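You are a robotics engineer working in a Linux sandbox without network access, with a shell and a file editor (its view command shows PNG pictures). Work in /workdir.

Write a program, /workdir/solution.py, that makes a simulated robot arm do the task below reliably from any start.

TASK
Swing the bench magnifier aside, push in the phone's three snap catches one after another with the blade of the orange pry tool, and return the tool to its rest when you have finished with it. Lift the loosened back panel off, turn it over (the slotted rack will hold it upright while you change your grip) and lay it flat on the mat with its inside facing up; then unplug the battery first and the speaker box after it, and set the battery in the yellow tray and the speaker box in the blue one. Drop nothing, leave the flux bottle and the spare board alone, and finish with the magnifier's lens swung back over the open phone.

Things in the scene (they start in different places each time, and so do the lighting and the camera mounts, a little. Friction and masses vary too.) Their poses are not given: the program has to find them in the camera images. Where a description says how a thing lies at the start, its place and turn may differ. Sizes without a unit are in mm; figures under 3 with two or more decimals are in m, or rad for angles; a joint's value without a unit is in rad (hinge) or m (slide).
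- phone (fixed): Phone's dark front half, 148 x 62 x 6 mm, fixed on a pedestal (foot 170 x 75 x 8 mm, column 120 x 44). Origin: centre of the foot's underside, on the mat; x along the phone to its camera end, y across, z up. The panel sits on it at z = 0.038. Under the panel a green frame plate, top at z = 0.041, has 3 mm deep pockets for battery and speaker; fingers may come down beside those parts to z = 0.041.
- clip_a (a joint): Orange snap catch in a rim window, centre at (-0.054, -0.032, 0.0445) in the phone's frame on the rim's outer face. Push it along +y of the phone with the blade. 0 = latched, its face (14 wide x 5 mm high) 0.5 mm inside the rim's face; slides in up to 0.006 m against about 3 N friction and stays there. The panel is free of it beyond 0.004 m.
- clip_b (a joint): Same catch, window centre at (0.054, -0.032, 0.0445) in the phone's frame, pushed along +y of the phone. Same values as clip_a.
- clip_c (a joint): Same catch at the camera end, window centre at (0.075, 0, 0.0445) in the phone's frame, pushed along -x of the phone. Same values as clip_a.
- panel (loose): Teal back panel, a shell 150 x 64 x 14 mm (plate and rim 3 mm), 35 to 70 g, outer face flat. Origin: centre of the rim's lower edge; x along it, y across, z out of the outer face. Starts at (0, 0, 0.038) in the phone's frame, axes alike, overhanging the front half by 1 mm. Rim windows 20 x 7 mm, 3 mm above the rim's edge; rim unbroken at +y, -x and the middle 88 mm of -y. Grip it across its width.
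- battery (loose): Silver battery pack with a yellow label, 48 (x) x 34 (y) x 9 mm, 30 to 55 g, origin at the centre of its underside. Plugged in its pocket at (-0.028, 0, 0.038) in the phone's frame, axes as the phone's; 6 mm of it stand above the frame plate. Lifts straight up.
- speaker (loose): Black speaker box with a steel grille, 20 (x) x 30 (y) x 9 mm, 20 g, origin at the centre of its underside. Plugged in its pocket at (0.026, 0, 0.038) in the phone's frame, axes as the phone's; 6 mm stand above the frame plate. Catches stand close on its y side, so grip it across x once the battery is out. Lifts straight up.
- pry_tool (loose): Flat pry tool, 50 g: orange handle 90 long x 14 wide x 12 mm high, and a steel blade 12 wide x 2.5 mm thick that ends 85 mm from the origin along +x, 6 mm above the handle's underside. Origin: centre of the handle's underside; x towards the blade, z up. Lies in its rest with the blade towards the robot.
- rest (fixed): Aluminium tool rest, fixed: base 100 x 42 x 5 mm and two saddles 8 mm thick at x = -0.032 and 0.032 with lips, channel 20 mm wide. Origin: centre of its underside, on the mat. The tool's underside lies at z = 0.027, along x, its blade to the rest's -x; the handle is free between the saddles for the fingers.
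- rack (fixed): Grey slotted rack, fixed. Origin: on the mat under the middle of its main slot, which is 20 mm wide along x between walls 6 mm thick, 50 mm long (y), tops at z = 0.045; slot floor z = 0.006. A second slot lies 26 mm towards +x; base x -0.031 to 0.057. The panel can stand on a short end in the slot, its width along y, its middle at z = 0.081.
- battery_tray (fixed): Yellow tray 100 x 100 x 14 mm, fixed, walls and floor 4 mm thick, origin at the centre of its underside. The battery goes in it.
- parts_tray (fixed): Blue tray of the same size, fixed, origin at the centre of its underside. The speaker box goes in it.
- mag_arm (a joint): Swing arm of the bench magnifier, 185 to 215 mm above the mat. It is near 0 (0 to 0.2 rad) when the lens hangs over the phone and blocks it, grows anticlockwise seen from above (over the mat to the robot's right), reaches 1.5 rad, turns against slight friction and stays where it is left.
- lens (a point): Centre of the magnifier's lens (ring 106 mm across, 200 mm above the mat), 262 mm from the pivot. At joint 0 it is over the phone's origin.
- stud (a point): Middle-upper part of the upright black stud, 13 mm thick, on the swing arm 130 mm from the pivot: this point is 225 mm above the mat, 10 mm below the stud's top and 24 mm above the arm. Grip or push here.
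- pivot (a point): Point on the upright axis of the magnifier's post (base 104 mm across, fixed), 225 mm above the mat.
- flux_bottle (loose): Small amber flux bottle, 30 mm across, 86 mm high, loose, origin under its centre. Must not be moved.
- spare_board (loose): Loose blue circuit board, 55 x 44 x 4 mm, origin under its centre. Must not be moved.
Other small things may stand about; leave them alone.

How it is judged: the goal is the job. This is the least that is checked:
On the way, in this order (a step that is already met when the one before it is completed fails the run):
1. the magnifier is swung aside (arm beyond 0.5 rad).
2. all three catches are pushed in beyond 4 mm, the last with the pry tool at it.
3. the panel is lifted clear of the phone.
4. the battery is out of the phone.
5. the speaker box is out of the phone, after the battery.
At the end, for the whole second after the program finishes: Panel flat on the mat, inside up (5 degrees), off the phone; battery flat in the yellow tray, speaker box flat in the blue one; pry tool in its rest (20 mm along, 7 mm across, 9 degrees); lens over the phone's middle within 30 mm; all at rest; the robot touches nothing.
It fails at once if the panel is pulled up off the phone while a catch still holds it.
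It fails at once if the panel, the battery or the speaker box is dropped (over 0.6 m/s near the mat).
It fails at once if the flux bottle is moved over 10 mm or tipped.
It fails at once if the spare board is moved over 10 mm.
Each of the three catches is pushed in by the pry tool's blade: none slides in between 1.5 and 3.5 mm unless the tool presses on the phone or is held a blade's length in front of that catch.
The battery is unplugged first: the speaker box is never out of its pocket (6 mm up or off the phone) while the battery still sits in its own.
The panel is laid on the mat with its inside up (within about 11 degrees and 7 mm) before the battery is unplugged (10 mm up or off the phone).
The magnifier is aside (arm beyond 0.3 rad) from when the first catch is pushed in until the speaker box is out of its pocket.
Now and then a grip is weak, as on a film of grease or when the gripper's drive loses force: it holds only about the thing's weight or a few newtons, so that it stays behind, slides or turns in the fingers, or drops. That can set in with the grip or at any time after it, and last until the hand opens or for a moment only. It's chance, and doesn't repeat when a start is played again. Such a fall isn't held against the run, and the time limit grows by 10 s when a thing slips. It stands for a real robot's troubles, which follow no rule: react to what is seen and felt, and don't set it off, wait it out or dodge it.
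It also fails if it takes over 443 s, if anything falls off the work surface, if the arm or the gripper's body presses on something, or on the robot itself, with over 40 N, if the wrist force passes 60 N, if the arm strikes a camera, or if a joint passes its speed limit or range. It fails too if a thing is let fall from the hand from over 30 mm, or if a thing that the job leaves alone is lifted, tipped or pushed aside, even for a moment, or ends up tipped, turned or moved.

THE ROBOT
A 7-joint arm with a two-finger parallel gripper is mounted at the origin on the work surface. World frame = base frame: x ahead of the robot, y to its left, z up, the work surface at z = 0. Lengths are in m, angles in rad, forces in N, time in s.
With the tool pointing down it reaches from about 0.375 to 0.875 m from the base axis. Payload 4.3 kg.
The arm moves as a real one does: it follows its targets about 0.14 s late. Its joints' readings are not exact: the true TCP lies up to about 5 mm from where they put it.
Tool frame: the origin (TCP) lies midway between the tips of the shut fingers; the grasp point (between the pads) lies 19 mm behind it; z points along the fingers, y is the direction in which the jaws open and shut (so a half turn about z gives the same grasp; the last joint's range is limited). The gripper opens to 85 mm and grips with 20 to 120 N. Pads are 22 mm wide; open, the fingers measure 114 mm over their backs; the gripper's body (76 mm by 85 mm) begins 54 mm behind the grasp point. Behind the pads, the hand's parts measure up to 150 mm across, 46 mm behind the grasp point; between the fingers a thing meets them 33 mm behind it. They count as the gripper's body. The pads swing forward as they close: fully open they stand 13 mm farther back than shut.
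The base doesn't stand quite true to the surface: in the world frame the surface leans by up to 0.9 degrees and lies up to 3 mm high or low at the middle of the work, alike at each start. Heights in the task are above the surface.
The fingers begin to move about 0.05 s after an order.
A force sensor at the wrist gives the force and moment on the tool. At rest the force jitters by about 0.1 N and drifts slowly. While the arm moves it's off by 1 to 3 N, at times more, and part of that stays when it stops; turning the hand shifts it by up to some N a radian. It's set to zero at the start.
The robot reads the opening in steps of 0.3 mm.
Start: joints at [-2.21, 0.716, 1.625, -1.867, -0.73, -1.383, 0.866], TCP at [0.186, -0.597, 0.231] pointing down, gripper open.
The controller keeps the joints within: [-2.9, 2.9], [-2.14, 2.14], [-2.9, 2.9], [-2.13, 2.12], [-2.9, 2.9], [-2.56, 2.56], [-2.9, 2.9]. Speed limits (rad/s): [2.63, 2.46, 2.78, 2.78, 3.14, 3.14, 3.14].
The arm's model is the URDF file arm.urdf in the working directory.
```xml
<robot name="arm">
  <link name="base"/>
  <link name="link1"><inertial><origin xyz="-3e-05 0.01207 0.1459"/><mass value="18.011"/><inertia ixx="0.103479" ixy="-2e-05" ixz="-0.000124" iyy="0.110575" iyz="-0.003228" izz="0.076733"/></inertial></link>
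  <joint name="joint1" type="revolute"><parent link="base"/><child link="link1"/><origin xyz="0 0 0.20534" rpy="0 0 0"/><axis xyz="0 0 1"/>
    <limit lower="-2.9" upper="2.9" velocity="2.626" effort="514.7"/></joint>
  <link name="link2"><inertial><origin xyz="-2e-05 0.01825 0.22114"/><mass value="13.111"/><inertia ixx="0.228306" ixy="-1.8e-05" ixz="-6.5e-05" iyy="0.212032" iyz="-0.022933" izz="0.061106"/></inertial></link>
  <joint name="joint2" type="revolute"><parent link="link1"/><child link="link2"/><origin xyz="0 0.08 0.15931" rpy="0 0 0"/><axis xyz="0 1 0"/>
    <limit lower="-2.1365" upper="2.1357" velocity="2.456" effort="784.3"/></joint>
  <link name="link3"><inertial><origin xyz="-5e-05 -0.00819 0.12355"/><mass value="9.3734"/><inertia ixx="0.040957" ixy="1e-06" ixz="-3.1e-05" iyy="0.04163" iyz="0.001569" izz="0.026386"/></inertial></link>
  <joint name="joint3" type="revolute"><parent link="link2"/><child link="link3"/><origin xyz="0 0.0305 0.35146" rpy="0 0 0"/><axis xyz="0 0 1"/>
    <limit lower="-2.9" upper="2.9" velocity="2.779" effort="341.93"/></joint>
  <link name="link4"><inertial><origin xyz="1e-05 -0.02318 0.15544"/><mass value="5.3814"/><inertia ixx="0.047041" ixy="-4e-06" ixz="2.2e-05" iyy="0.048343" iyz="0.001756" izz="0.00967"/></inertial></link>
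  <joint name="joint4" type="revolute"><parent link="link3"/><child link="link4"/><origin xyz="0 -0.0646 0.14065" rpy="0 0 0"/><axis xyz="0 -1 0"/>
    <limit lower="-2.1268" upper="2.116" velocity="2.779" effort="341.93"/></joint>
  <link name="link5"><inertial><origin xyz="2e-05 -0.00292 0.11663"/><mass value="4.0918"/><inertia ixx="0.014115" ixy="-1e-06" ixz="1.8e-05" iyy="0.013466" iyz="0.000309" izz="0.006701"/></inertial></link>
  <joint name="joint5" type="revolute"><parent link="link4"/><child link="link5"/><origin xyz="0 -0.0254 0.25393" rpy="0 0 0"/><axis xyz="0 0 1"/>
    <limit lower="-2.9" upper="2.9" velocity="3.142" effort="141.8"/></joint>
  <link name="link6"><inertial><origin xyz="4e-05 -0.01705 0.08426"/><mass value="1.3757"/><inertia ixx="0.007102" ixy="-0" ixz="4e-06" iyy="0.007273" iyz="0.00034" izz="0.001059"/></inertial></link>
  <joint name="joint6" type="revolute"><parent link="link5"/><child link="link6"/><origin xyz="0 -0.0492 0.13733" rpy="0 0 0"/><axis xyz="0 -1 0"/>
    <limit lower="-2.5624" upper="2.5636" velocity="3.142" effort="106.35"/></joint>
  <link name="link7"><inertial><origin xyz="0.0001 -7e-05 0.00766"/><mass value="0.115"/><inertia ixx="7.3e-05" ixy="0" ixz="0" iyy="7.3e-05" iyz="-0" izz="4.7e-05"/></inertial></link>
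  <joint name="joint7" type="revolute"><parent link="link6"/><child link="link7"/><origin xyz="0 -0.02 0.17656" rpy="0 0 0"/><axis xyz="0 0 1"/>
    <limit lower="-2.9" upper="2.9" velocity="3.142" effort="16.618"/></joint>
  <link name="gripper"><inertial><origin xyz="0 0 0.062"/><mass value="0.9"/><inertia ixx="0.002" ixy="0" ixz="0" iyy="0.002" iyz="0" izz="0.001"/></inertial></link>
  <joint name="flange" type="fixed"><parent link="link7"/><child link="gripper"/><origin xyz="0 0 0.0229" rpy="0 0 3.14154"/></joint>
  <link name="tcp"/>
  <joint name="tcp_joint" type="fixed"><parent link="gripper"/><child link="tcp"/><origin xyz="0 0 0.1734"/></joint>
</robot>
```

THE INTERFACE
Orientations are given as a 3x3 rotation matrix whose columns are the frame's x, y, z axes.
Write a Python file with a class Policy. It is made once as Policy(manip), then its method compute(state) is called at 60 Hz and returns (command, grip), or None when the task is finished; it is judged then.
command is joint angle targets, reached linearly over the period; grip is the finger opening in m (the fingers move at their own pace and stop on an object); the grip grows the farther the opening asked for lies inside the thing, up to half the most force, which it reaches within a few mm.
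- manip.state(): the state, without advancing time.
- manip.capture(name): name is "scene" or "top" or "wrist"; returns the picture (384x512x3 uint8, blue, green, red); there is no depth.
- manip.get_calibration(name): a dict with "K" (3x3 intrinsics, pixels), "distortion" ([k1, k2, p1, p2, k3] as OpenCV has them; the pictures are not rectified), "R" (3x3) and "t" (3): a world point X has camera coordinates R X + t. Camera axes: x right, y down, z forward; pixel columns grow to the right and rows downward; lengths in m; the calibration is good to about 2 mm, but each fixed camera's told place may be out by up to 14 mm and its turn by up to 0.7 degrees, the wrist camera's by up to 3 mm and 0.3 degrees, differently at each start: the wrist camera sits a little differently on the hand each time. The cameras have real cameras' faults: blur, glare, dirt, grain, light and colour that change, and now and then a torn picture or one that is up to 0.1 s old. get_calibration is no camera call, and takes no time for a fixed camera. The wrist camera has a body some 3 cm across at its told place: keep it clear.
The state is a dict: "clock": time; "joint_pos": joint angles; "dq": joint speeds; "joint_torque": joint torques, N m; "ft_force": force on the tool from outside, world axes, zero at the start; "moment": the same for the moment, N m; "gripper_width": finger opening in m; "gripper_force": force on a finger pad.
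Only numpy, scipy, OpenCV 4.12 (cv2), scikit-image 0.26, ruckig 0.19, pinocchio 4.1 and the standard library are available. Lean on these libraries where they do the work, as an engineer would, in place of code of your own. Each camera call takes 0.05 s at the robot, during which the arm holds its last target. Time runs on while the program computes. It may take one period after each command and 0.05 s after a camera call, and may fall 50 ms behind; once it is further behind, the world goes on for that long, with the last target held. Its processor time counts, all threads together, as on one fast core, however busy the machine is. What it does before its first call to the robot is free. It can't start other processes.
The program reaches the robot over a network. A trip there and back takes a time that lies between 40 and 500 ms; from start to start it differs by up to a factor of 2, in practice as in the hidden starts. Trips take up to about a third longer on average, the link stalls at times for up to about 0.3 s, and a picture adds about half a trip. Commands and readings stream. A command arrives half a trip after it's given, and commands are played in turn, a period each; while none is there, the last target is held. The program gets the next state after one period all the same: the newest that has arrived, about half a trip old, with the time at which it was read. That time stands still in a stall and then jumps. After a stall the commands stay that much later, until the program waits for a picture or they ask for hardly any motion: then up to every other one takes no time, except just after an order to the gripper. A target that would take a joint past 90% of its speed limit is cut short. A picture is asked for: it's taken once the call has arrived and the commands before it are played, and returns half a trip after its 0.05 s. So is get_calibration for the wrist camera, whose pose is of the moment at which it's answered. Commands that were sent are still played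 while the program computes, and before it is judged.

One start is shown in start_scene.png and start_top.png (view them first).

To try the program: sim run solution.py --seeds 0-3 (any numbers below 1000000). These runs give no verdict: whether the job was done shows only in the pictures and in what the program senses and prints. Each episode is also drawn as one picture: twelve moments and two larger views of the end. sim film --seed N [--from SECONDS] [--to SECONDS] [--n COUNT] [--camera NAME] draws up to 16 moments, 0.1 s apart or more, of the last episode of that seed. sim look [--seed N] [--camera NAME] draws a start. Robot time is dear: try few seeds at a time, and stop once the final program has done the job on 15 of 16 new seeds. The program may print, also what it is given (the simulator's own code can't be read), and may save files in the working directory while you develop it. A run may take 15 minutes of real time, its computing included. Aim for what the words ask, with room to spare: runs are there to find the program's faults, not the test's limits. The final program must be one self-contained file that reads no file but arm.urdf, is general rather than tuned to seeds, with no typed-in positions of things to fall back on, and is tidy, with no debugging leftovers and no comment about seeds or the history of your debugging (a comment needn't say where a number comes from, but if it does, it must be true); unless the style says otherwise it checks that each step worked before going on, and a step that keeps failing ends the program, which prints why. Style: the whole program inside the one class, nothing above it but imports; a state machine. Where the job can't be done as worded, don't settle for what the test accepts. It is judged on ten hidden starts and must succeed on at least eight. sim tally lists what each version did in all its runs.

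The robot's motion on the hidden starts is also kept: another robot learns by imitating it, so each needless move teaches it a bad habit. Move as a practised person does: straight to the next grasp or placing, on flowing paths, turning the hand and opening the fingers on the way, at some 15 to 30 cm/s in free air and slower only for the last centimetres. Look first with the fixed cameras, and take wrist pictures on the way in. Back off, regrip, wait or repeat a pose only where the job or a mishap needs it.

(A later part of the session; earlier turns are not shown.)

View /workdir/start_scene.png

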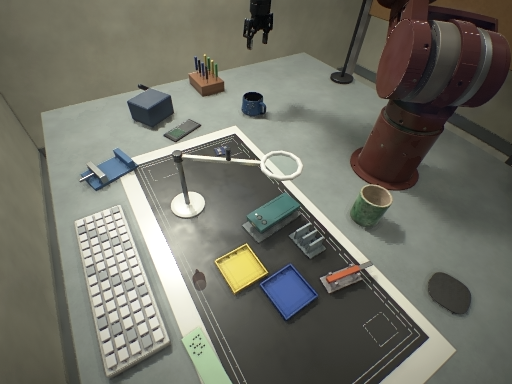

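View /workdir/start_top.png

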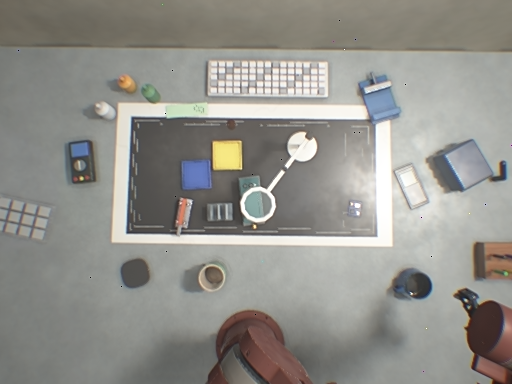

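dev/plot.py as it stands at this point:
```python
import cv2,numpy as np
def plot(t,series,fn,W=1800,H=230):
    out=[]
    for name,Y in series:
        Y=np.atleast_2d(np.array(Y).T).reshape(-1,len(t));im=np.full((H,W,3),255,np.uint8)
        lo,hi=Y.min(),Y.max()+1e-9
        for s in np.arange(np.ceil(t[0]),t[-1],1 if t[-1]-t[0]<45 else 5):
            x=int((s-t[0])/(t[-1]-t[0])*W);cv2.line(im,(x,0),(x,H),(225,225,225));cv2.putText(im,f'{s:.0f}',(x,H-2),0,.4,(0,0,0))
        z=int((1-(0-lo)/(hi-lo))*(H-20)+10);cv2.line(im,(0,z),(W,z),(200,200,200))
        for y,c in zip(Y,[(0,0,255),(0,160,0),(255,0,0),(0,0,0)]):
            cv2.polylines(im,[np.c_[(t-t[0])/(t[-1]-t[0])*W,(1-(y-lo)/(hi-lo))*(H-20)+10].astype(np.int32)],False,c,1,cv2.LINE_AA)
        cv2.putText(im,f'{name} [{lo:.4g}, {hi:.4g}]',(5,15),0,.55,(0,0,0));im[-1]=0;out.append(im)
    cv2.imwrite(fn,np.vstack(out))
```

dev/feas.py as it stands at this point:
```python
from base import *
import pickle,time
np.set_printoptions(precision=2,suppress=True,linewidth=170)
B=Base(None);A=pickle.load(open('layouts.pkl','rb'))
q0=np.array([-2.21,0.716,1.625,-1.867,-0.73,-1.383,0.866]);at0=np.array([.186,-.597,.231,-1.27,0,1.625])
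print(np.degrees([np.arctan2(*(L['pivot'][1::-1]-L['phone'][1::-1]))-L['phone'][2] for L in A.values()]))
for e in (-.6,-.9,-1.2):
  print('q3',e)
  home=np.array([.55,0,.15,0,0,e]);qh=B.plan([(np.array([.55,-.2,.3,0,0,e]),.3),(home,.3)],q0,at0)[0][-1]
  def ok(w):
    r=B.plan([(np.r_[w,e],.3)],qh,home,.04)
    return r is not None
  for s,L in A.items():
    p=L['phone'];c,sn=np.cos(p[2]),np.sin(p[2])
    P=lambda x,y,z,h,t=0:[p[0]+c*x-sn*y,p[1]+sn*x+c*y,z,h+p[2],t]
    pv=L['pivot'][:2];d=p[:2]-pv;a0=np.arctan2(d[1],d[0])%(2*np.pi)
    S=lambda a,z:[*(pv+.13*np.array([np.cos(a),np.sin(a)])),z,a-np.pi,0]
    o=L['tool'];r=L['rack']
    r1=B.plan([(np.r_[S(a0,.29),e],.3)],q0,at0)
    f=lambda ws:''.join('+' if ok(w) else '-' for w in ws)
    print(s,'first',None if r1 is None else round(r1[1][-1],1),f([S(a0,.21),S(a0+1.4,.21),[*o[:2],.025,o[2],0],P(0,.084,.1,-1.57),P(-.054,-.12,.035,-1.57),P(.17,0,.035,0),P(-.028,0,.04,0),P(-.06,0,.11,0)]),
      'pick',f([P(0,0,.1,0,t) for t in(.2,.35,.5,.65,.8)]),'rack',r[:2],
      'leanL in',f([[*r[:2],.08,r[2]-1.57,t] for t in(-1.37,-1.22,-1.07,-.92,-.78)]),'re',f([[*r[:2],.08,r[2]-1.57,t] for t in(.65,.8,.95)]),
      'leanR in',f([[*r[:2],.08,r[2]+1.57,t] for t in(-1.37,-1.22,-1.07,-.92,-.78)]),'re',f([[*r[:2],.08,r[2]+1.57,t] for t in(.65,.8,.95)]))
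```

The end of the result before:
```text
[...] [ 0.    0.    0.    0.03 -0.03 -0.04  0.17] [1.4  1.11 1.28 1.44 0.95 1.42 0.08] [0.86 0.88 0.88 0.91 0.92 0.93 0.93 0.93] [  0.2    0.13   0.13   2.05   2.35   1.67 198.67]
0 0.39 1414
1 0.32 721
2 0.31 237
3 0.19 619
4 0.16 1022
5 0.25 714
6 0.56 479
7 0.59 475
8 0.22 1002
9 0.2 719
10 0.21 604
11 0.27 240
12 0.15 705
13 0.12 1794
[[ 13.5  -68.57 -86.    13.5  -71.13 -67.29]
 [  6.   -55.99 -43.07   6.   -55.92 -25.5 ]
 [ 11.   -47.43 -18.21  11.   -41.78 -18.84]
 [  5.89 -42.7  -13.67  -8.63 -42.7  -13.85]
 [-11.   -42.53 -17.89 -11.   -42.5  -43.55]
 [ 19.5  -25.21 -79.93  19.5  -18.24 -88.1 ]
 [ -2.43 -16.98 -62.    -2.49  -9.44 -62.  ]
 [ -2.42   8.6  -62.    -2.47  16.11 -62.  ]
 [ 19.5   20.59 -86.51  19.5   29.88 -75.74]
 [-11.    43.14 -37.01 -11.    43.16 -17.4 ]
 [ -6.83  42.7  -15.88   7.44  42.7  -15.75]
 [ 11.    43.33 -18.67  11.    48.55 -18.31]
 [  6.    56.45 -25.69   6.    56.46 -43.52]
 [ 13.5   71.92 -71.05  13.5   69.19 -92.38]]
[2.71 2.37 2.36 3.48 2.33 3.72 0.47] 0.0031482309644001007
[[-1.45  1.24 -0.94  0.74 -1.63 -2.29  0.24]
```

```bash
cd /workdir/dev; cat > hand2.py <<'E'
exec(open('hand.py').read().split("def back")[0])
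from scipy.optimize import least_squares
E=np.load('hand.npy');H=E[7:].copy()
H[0]=[[-.013,.009,-.052],[-.013,.017,-.052]]
full=lambda H:np.vstack([H[::-1,::-1]*[1,-1,1],H])
sig=[.002]*3+[.003]*3
for it in range(6):
    E=full(H);X=[];R=[]
    for v in I:
        T,q=V.fit([(E,V.DARK)],np.eye(4),v,sig);T,q=V.fit([(E,V.DARK)],T,v,sig,np.eye(4))
        X.append(np.r_[T[:3,3],pin.log3(T[:3,:3]),q/1e3]);R.append((T,V.last))
    X=np.array(X);print(X.mean(0)*1e3,X.std(0)*1e3)
    m=X.mean(0)[:6]*[1,0,1,0,1,0];Tm=np.linalg.inv(V.nudge(np.eye(4),m))
    for k in range(7):
        rows=[]
        for T,L in R:
            for e,sg in((E[7+k],1),(E[6-k][::-1],-1)):
                d=e[1]-e[0];s=(L['P']-e[0])@d/(d@d);mm=(np.linalg.norm(L['P']-e[0]-s[:,None]*d,axis=1)<1e-5)&L['found']&(abs(L['r'])<2)
                rows.append((T@Tm,sg,s[mm],L['hit'][mm]-L['N'][mm]*(L['spread'][0]),L['N'][mm]))
        def f(x):
            e=x.reshape(2,3)/1e3
            r=np.concatenate([((V.project(I[0],V.apply(T,(e[0]+s[:,None]*(e[1]-e[0]))*[1,sg,1]))-h)*N).sum(1) for T,sg,s,h,N in rows])
            return np.r_[r,(x-H[k].ravel()*1e3)/1.5]
        o=least_squares(f,H[k].ravel()*1e3,loss='soft_l1',f_scale=.3);H[k]=o.x.reshape(2,3)/1e3
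        if it==5:print(k,o.fun.std())
print((H*1e3).reshape(-1,6).round(1).tolist());np.save('half.npy',H);print(X[:8]*1e3)
E
python hand2.py
```

```text
[-0.6   0.36  0.85  1.72  0.07 -0.57  0.89] [1.38 1.11 1.29 1.12 0.8  1.37 0.06]
[ 0.01  0.41  0.01  0.92 -0.07 -0.56  0.96] [1.38 1.11 1.3  1.33 0.85 1.44 0.02]
[ 0.01  0.43  0.    0.48 -0.08 -0.45  0.95] [1.38 1.11 1.28 1.35 0.87 1.48 0.02]
[ 0.01  0.45  0.    0.27 -0.05 -0.35  0.95] [1.38 1.1  1.28 1.37 0.87 1.49 0.02]
[ 0.01  0.45  0.    0.18 -0.03 -0.27  0.95] [1.37 1.1  1.27 1.36 0.87 1.51 0.02]
[ 0.01  0.46  0.    0.13 -0.02 -0.21  0.95] [1.37 1.1  1.27 1.36 0.87 1.51 0.02]
0 0.4216878477904648
1 0.33035392256616514
2 0.21735148885799527
3 0.19619047765182598
4 0.29121997385658466
5 0.28669851001732977
6 0.2789312672834626
[[9.9, 8.7, -73.4, 10.1, 17.8, -73.7], [19.3, 19.6, -86.9, 18.3, 29.6, -74.7], [-9.2, 41.9, -36.9, -8.8, 42.0, -17.5], [-6.7, 42.0, -16.9, 7.4, 41.9, -16.7], [10.6, 43.3, -18.0, 11.0, 48.5, -18.2], [7.9, 54.7, -25.6, 8.6, 54.5, -43.6], [11.3, 73.1, -71.2, 11.4, 70.4, -92.2]]
[[-1.4   1.67 -0.9   1.47 -0.84 -2.75  0.96]
 [-1.07 -1.13 -0.43  1.35  0.22 -0.36  0.95]
 [-1.99  1.14  0.22 -1.81 -0.33  2.31  0.96]
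 [ 0.41  0.81 -1.33  0.29 -1.39 -0.98  0.96]
 [ 0.45  0.81  2.31  0.2  -0.81 -3.01  0.97]
 [ 2.1   1.39  1.32 -1.57 -0.7   0.82  0.96]
 [ 0.23  1.65 -2.34  1.07 -1.32 -0.75  0.96]
 [ 0.01 -0.08 -0.53  0.09 -0.9  -3.9   0.96]]
```

```bash
cd /workdir/dev; cat > t1.py <<'E'
exec(open('hand.py').read().split("I=[V.view")[0])
import time,sys
H=np.load('half.npy');o=V.mount[:3,3]*[1,0,1];H=o+(H-o)*1.017;print((H*1e3).reshape(-1,6).round(1).tolist())
E=np.vstack([H[::-1,::-1]*[1,-1,1],H]);M0=V.mount.copy();A=pickle.load(open('layouts.pkl','rb'))
V.GAMMA=float(sys.argv[1])
PANEL=[(V.box((150,64,14),(0,0,45)),V.TEAL)]
TOOL=[(V.box((90,14,12),(0,0,33)),V.ORANGE)]
REST=[(V.box((100,42,5),(0,0,2.5)),V.WHITE)]
RACK=[(V.box((6,50,0),(x,0,45)),V.WHITE) for x in(-26,0,26)]
RB=[(V.box((88,56,6),(0,0,3)),V.WHITE)]
MAG=[(V.drum(52,0,12),V.WHITE),(V.box((90,14,0),(65,0,200)),V.WHITE),(V.box((65,14,0),(177,0,200)),V.WHITE),(V.drum(6.5,201,235,130),V.DARK),(V.drum(53,196,204,262),V.WHITE),(V.drum(14,190,215),V.DARK)]
out=[]
for s in(0,3):
    L,P=pickle.load(open(f'../data/e1_{s}.pkl','rb'));D={p[0]:p[1:] for p in P};V.mount=M0;a=A[s]
    T,q=V.fit([(E,V.DARK)],np.eye(4),V.view(D['start'][0],np.eye(4),None),[.002]*3+[.003]*3);print(s,T[:3,3]*1e3,q)
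    V.mount=np.linalg.inv(T)@M0
    d=a['lens']-a['pivot']
    for n,parts,g in [('stud',MAG,V.pose(*a['pivot'][:2],0,np.arctan2(d[1],d[0])))]+[(n,PANEL,V.pose(*a['phone'][:2],0,a['phone'][2])) for n in('phone','phone2','closed','tool')]+[(n,p,V.pose(*a['tool'][:2],0,a['tool'][2])) for n in('tool','tool2') for p in(TOOL,REST)]+[(n,p,V.pose(*a['rack'][:2],0,a['rack'][2]+np.pi/2)) for n in('rack','tool') for p in(RACK,RACK+RB)]:
        t=time.time();v=V.view(D[n][0],D[n][1],D[n][3]);t1=time.time()
        T=V.sweep(parts,g,v,.024,.06 if n=='stud' else .15);t2=time.time()
        T,q=V.fit(parts,T,v,[.02,.02,.005,.003,.003,.2]);t3=time.time()
        print(n,len(parts),T[:3,3]*1e3,round(np.degrees(np.arctan2(T[1,0],T[0,0])),2),(T-g)[:2,3]*1e3,round(q,2),V.last['spread'],V.last['sd'][:3]*1e3,np.array([t1-t,t2-t1,t3-t2])*1e3)
        if n in('stud','phone2','tool2','rack'): out.append(draw(V,v,2,size=(256,340)))
cv2.imwrite('m.png',mont(out,6))
E
export OMP_NUM_THREADS=1; python t1.py 2.2;python t1.py 1
```

View /workdir/dev/m.png

```text
[[8.6, 8.9, -72.3, 8.8, 18.1, -72.6], [18.2, 20.0, -86.0, 17.2, 30.1, -73.5], [-10.8, 42.7, -35.1, -10.4, 42.7, -15.4], [-8.3, 42.7, -14.7, 6.0, 42.6, -14.6], [9.4, 44.1, -15.9, 9.7, 49.3, -16.1], [6.6, 55.6, -23.6, 7.3, 55.4, -42.0], [10.1, 74.4, -70.0, 10.1, 71.6, -91.4]]
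0 [-1.58  1.5  -0.65] 0.9416058394160584
stud 6 [ 611.87 -234.81    0.4 ] 116.6 [-10.13  -0.81] 0.56 [ 1.22 -0.1  -0.05 -0.22 -0.1  -0.1 ] [0.35 0.38 1.32] [ 17.02 201.27  30.61]
phone 1 [494.8   -0.04   3.68] -13.99 [-10.2   -0.04] 0.92 [-0.72] [0.21 0.21 1.04] [17.5  57.23 12.84]
phone2 1 [502.12  -0.76   8.33] -14.33 [-2.88 -0.76] 0.85 [-0.66] [0.16 0.2  0.63] [14.82 68.49 14.42]
closed 1 [497.17  -2.81   0.88] -14.28 [-7.83 -2.81] 0.82 [-0.05] [0.36 0.69 0.95] [16.58 68.03 13.92]
tool 1 [496.37  -5.7    0.71] -14.09 [-8.63 -5.7 ] 0.84 [0.06] [1.03 1.72 2.6 ] [13.07 51.67 12.69]
tool 1 [448.69 127.74  -0.18] 5.32 [-8.31 -7.26] 0.81 [-0.07] [0.99 0.35 4.78] [16.8  26.71 10.27]
tool 1 [444.38 128.72   3.1 ] 4.98 [-12.62  -6.28] 0.84 [0.49] [0.89 0.24 4.05] [13.96 29.04 10.98]
tool2 1 [452.69 131.52  -0.01] 4.79 [-4.31 -3.48] 0.87 [-0.] [1.15 0.33 4.57] [16.72 30.88 10.73]
tool2 1 [445.31 133.12   8.49] 4.68 [-11.69  -1.88] 0.84 [0.92] [0.89 0.21 3.42] [13.92 32.16 11.32]
rack 3 [448.3  231.75   2.2 ] 83.79 [-8.7  -5.25] 0.87 [1.23 1.29 0.98] [0.4  0.49 1.44] [15.83 31.48 16.45]
rack 4 [446.81 231.44   2.99] 83.71 [-10.19  -5.56] 0.5 [0.58 0.55 0.3  1.2 ] [0.33 0.48 1.69] [13.61 64.86 22.02]
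tool 3 [448.68 227.85   1.15] 84.65 [-8.32 -9.15] 0.99 [0.96 1.12 1.25] [0.66 0.61 1.23] [17.22 28.47 16.87]
tool 4 [446.12 228.37   0.68] 84.52 [-10.88  -8.63] 0.74 [ 0.99  1.17  1.27 -0.29] [0.55 0.53 1.14] [15.34 61.25 21.44]
3 [ 0.22  0.72 -0.87] 0.948905109489051
stud 6 [ 668.09 -257.62    0.41] 132.92 [-4.91  6.38] 0.57 [-0.02 -1.21 -0.01 -0.39  0.   -0.17] [0.37 0.37 1.88] [ 14.62 203.92  29.97]
phone 1 [488.14 -63.14   0.02] 2.46 [-4.86 11.86] 1.0 [-0.03] [0.22 0.2  1.06] [15.38 56.22 13.58]
phone2 1 [493.55 -64.94   4.09] 2.02 [ 0.55 10.06] 1.0 [-0.34] [0.12 0.16 0.5 ] [12.36 66.12 13.7 ]
closed 1 [491.88 -65.65   2.93] 2.18 [-1.12  9.35] 0.89 [-0.07] [0.19 0.57 0.77] [13.77 68.8  14.71]
tool 1 [491. -67.   0.] 1.14 [-2.  8.] 0.0 [0.] [20. 20.  5.] [15.12 51.59 12.87]
tool 1 [437.19 236.11  -0.66] -14.18 [4.19 5.11] 1.0 [-0.26] [1.16 0.39 4.78] [13.33 27.23 10.25]
tool 1 [437.   236.17   2.38] -13.37 [4.   5.17] 0.8 [0.41] [1.05 0.33 4.13] [14.3  29.97 10.66]
tool2 1 [437.84 239.45  -0.77] -13.57 [4.84 8.45] 0.95 [-0.2] [1.27 0.47 4.55] [14.24 31.64 11.  ]
tool2 1 [437.7  239.81   5.36] -13.57 [4.7  8.81] 0.73 [0.61] [1.04 0.32 3.57] [16.25 33.36 11.  ]
rack 3 [574.9   83.22   2.64] 93.25 [-2.1  11.22] 1.0 [-0.13 -0.04 -0.07] [0.32 0.26 0.95] [13.28 31.94 17.39]
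rack 4 [575.47  83.18   2.47] 93.25 [-1.53 11.18] 0.81 [-0.11 -0.04 -0.04  0.22] [0.27 0.24 0.93] [15.79 68.84 21.51]
tool 3 [553.  48.   0.] 86.41 [-24. -24.] 0.0 [0. 0. 0.] [20. 20.  5.] [14.13 27.34 16.36]
tool 4 [575.13  72.24   0.  ] 86.42 [-1.87  0.24] 0.01 [0. 0. 0. 0.] [17.53  9.89  5.  ] [19.38 52.27 19.31]
[[8.6, 8.9, -72.3, 8.8, 18.1, -72.6], [18.2, 20.0, -86.0, 17.2, 30.1, -73.5], [-10.8, 42.7, -35.1, -10.4, 42.7, -15.4], [-8.3, 42.7, -14.7, 6.0, 42.6, -14.6], [9.4, 44.1, -15.9, 9.7, 49.3, -16.1], [6.6, 55.6, -23.6, 7.3, 55.4, -42.0], [10.1, 74.4, -70.0, 10.1, 71.6, -91.4]]
0 [-1.65  1.5  -0.79] 0.9562043795620438
stud 6 [ 611.86 -234.58    1.18] 116.65 [-10.14  -0.58] 0.54 [ 1.26 -0.01 -0.08 -0.14 -0.06 -0.12] [0.35 0.39 1.48] [ 10.92 197.9   31.73]
phone 1 [494.91  -0.22   4.39] -13.98 [-10.09  -0.22] 0.9 [-0.69] [0.22 0.21 1.05] [14.04 43.    7.91]
phone2 1 [502.47  -1.21   7.67] -14.25 [-2.53 -1.21] 0.76 [-0.34] [0.17 0.22 0.72] [ 6.88 37.58  7.99]
closed 1 [497.28  -2.83   0.76] -14.28 [-7.72 -2.83] 0.81 [-0.04] [0.39 0.71 1.05] [ 6.72 40.2   8.63]
tool 1 [496.63  -7.11  -0.18] -14.42 [-8.37 -7.11] 0.9 [-0.1] [1.07 1.74 2.64] [ 7.82 31.31  7.4 ]
tool 1 [448.82 127.63  -0.41] 5.42 [-8.18 -7.37] 0.79 [-0.16] [0.98 0.35 4.78] [ 6.16 14.56  7.42]
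tool 1 [443.35 128.59   5.05] 5.13 [-13.65  -6.41] 0.85 [0.8] [0.99 0.25 4.02] [ 6.36 15.64  6.62]
tool2 1 [452.7  131.49  -0.24] 4.82 [-4.3  -3.51] 0.87 [-0.06] [1.17 0.34 4.58] [ 6.32 15.77  6.14]
tool2 1 [445.1  133.06   9.59] 4.8 [-11.9   -1.94] 0.83 [1.03] [0.88 0.22 3.4 ] [ 6.77 18.56  6.76]
rack 3 [448.38 231.48   4.61] 83.71 [-8.62 -5.52] 0.51 [0.14 0.26 0.36] [0.66 0.69 2.22] [ 6.11 18.28 10.83]
rack 4 [447.26 231.61   6.13] 83.7 [-9.74 -5.39] 0.59 [-0.47 -0.22  0.    1.5 ] [0.3  0.48 1.81] [ 6.6  36.94 12.29]
tool 3 [448.56 227.94   0.94] 84.68 [-8.44 -9.06] 0.99 [1.19 1.27 1.43] [0.71 0.64 1.29] [ 6.13 15.25  9.6 ]
tool 4 [446.08 228.3    0.77] 84.44 [-10.92  -8.7 ] 0.74 [ 1.22  1.34  1.44 -0.07] [0.56 0.54 1.18] [ 5.99 36.56 12.28]
3 [ 0.17  0.68 -1.15] 0.948905109489051
stud 6 [ 668.43 -258.27   -7.92] 132.65 [-4.57  5.73] 0.59 [ 1.17 -0.83  0.09 -0.18 -0.16 -0.12] [0.36 0.37 1.08] [  6.1  116.61  17.24]
phone 1 [488.22 -63.57   0.11] 2.44 [-4.78 11.43] 1.0 [0.35] [0.19 0.18 0.94] [ 7.33 32.84  7.62]
phone2 1 [493.69 -65.27   4.38] 2.0 [0.69 9.73] 0.98 [-0.15] [0.13 0.17 0.51] [ 6.7  36.92  8.39]
closed 1 [492.02 -65.4    3.44] 2.17 [-0.98  9.6 ] 0.93 [-0.01] [0.2  0.59 0.79] [ 6.52 37.14  7.95]
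tool 1 [507. -63.   0.] 9.73 [14. 12.] 0.0 [0.] [20. 20.  5.] [ 6.42 29.21  7.31]
tool 1 [436.52 235.79  -0.51] -14.25 [3.52 4.79] 0.86 [-0.2] [1.15 0.39 4.78] [ 6.71 18.42  5.86]
tool 1 [436.15 236.47   4.86] -13.69 [3.15 5.47] 0.82 [0.8] [1.01 0.33 4.09] [ 9.76 17.16  6.38]
tool2 1 [437.51 238.96  -1.73] -14.32 [4.51 7.96] 0.88 [-0.43] [1.24 0.45 4.59] [ 6.56 20.21  6.09]
tool2 1 [435.97 240.01   7.8 ] -14.06 [2.97 9.01] 0.83 [0.87] [0.97 0.32 3.49] [ 9.5  18.64  6.65]
rack 3 [575.    83.15   3.19] 93.29 [-2.   11.15] 0.99 [0.32 0.37 0.35] [0.32 0.27 0.99] [ 6.94 16.41 10.17]
rack 4 [575.43  83.21   3.25] 93.45 [-1.57 11.21] 0.75 [0.32 0.32 0.35 0.4 ] [0.3  0.24 0.94] [ 6.43 44.56 16.4 ]
tool 3 [553.  48.   0.] 86.41 [-24. -24.] 0.0 [0. 0. 0.] [20. 20.  5.] [ 7.41 17.47 11.73]
tool 4 [583.68  67.81  -0.01] 99.4 [ 6.68 -4.19] 0.02 [ 0.  0.  0. -0.] [9.29 4.73 4.84] [ 8.4  31.04 12.95]
```

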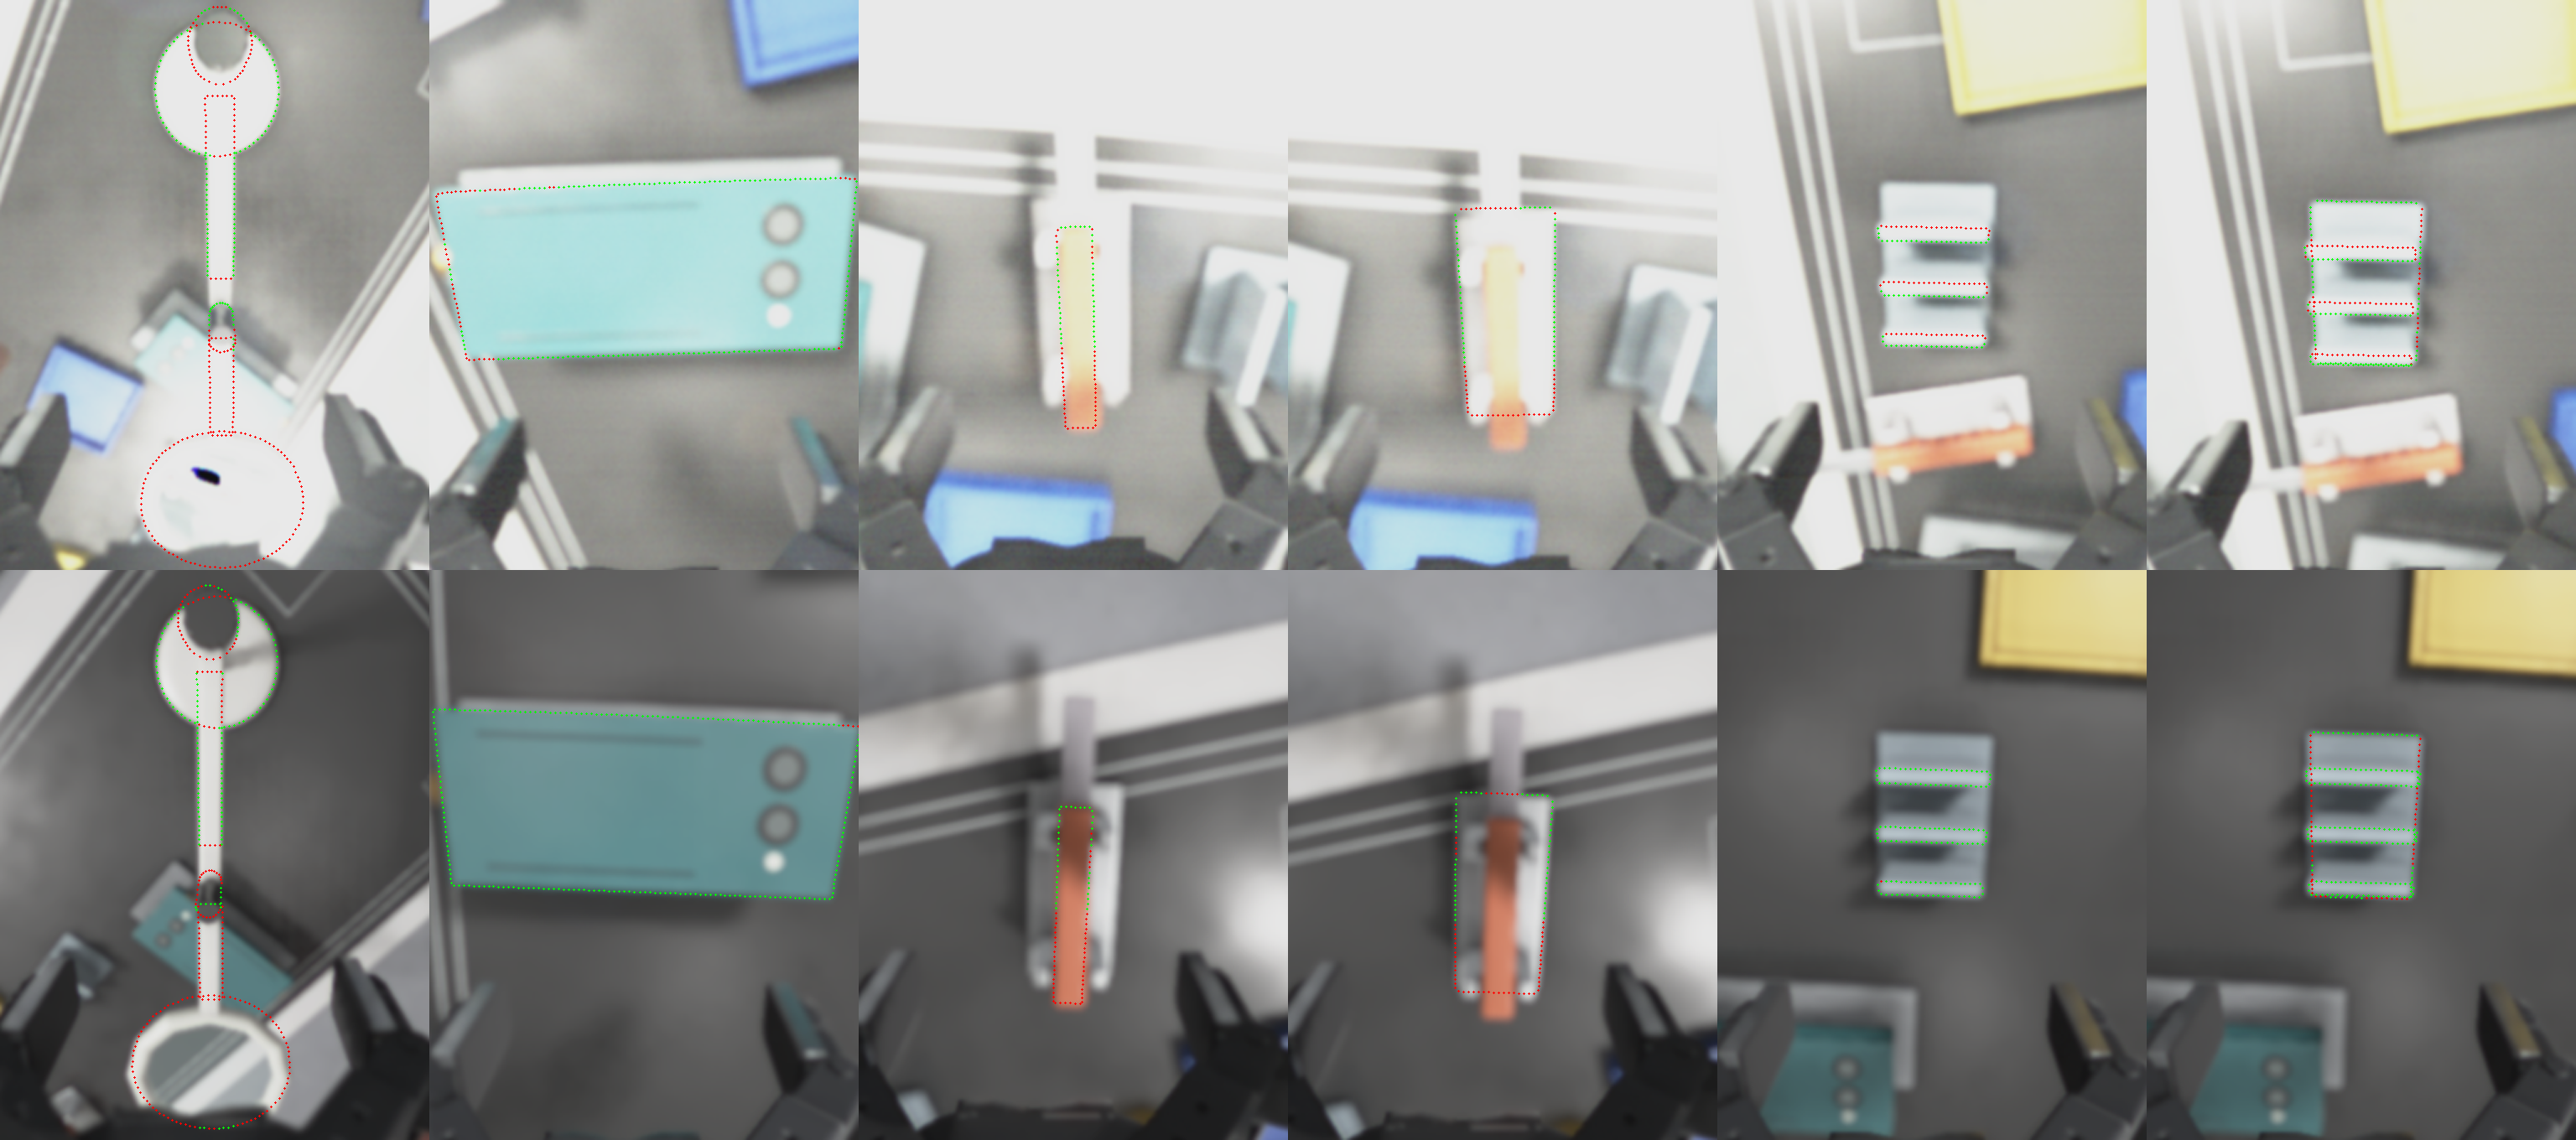

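```bash
cd /workdir/dev; cat > e2.py <<'E'
import pickle
class Policy(Base):
    def compute(self,st):
        r=Base.compute(self,st)
        if r is not None:
            self.log.append(np.r_[st['clock'],self.fk(self.q)[:3,3],self.fk(st['joint_pos'])[:3,3],st['ft_force'],st['moment'],st['gripper_width'],st['gripper_force'],self.opening,self.q,st['joint_pos'],st['dq']])
        else: pickle.dump((np.array(self.log),self.pics),open(f'/workdir/data/e2_{self.seed}.pkl','wb'))
        return r
    log=[];pics=[]
    def snap(self,name,w=.9):
        yield from self.wait(w)
        im=self.manip.capture('wrist');st=self.manip.state()
        self.pics.append((name,im,self.fk(st['joint_pos']),self.fk(self.q),st['gripper_width']))
    def go(self,*legs,**k):
        yield from self.move(*[(np.r_[w[:5],-1.],v) for w,v in legs],**k)
    def main(self):
        self.log=[];self.pics=[]
        t=self.manip.get_calibration('top')['t']
        self.seed=s=[s for s in range(24) if np.allclose(pickle.load(open(f'/workdir/data/s{s}.pkl','rb'))['top_cal']['t'],t)][0]
        L=pickle.load(open('/workdir/dev/layouts.pkl','rb'))[s]
        yield from self.snap('start',0)
        pv=L['pivot'][:2];d=L['lens'][:2]-pv;a=np.arctan2(d[1],d[0])%(2*np.pi);d=L['phone'][:2]-pv;a0=np.arctan2(d[1],d[0])%(2*np.pi)
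        S=lambda a,z,r=.13:[*(pv+r*np.array([np.cos(a),np.sin(a)])),z,a-np.pi,0]
        yield from self.go((S(a,.28),.3),blend=.6)
        yield from self.snap('stud')
        self.opening=0
        yield from self.go((S(a-.3,.26,.17),.15),(S(a-.3,.19,.17),.15),(S(a-.05,.19,.17),.04),*[(S(b,.19,.17),.1) for b in np.linspace(a,a0+1.2,12)[1:]])
        p=L['phone'];c,sn=np.cos(p[2]),np.sin(p[2])
        P=lambda x,y,z,h,t=0:[p[0]+c*x-sn*y,p[1]+sn*x+c*y,z,h+p[2],t]
        o=L['tool']
        yield from self.go((S(a0+1.15,.27,.17),.2))
        self.opening=.06
        yield from self.go((P(0,-.03,.25,0),.3),([o[0]-.03,o[1],.10,o[2],0],.3),blend=.6)
        yield from self.snap('tool')
        yield from self.go(([o[0],o[1],.07,o[2],0],.1),blend=.6)
        yield from self.snap('tool2')
        o=L['rack']
        yield from self.go((self.at+[0,0,.04,0,0,0],.2),([o[0],o[1]+.06,.11,o[2]-np.pi/2,0],.3),blend=.6)
        yield from self.snap('rack')
        yield from self.go((P(0,.084,.11,-np.pi/2),.3),blend=.6)
        yield from self.snap('phone')
        yield from self.snap('phoneb',0)
        yield from self.go((P(-.04,0,.11,0),.3),blend=.6)
        yield from self.snap('phone0')
        self.opening=0
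        yield from self.go((P(0,.06,.08,-np.pi/2),.2),blend=.6)
        yield from self.snap('phone2')
        yield from self.go((P(0,0,.058,-np.pi/2),.1),blend=.6)
        yield from self.wait(.8)
        f0=self.state['ft_force'].copy()
        for i in range(900):
            self.at[2]-=.001/60;self.q=self.ik(self.q,self.at);yield
            if (self.state['ft_force']-f0)[2]>2:break
        yield from self.go((self.at+[0,0,.03,0,0,0],.05))
E
cat base.py e2.py > run.py; cd ..; time sim run dev/run.py --seeds 0-3; cd dev; python - <<'E'
import pickle,numpy as np,cv2
from plot import plot
L,P=pickle.load(open('../data/e2_0.pkl','rb'))
plot(L[:,0],[('cmd',L[:,1:4]),('err',np.clip(L[:,4:7]-L[:,1:4],-.003,.003)),('qerr0-3',np.clip(L[:,23:27]-L[:,16:20],-.004,.004)),('qerr4-6',np.clip(L[:,27:30]-L[:,20:23],-.004,.004)),('Fclip',np.clip(L[:,7:10],-15,15)),('dq',np.clip(abs(L[:,30:37]).max(1),0,.05))],'p.png')
E
```

View /workdir/dev/p.png

```text
seed 0: ran (37.44 s)
  peaks (forces smoothed over 0.04 s; joint_speed as a share of its limit): {'wrist_N': 17.38, 'joint_speed': 0.6}
seed 1: ran (39.17 s)
  peaks (forces smoothed over 0.04 s; joint_speed as a share of its limit): {'wrist_N': 22.89, 'joint_speed': 0.6}
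seed 2: ran (38.19 s, 0.15 s of it while the program computed)
  peaks (forces smoothed over 0.04 s; joint_speed as a share of its limit): {'wrist_N': 21.49, 'joint_speed': 0.6}
seed 3: ran (38.67 s)
  peaks (forces smoothed over 0.04 s; joint_speed as a share of its limit): {'wrist_N': 20.72, 'joint_speed': 0.6}
seed 0 drawn, picture: /workdir/pics/film_32_0.png
seed 1 drawn, picture: /workdir/pics/film_32_1.png
seed 2 drawn, picture: /workdir/pics/film_32_2.png
seed 3 drawn, picture: /workdir/pics/film_32_3.png
4 run

real	1m2.057s
user	0m0.049s
sys	0m0.004s
```

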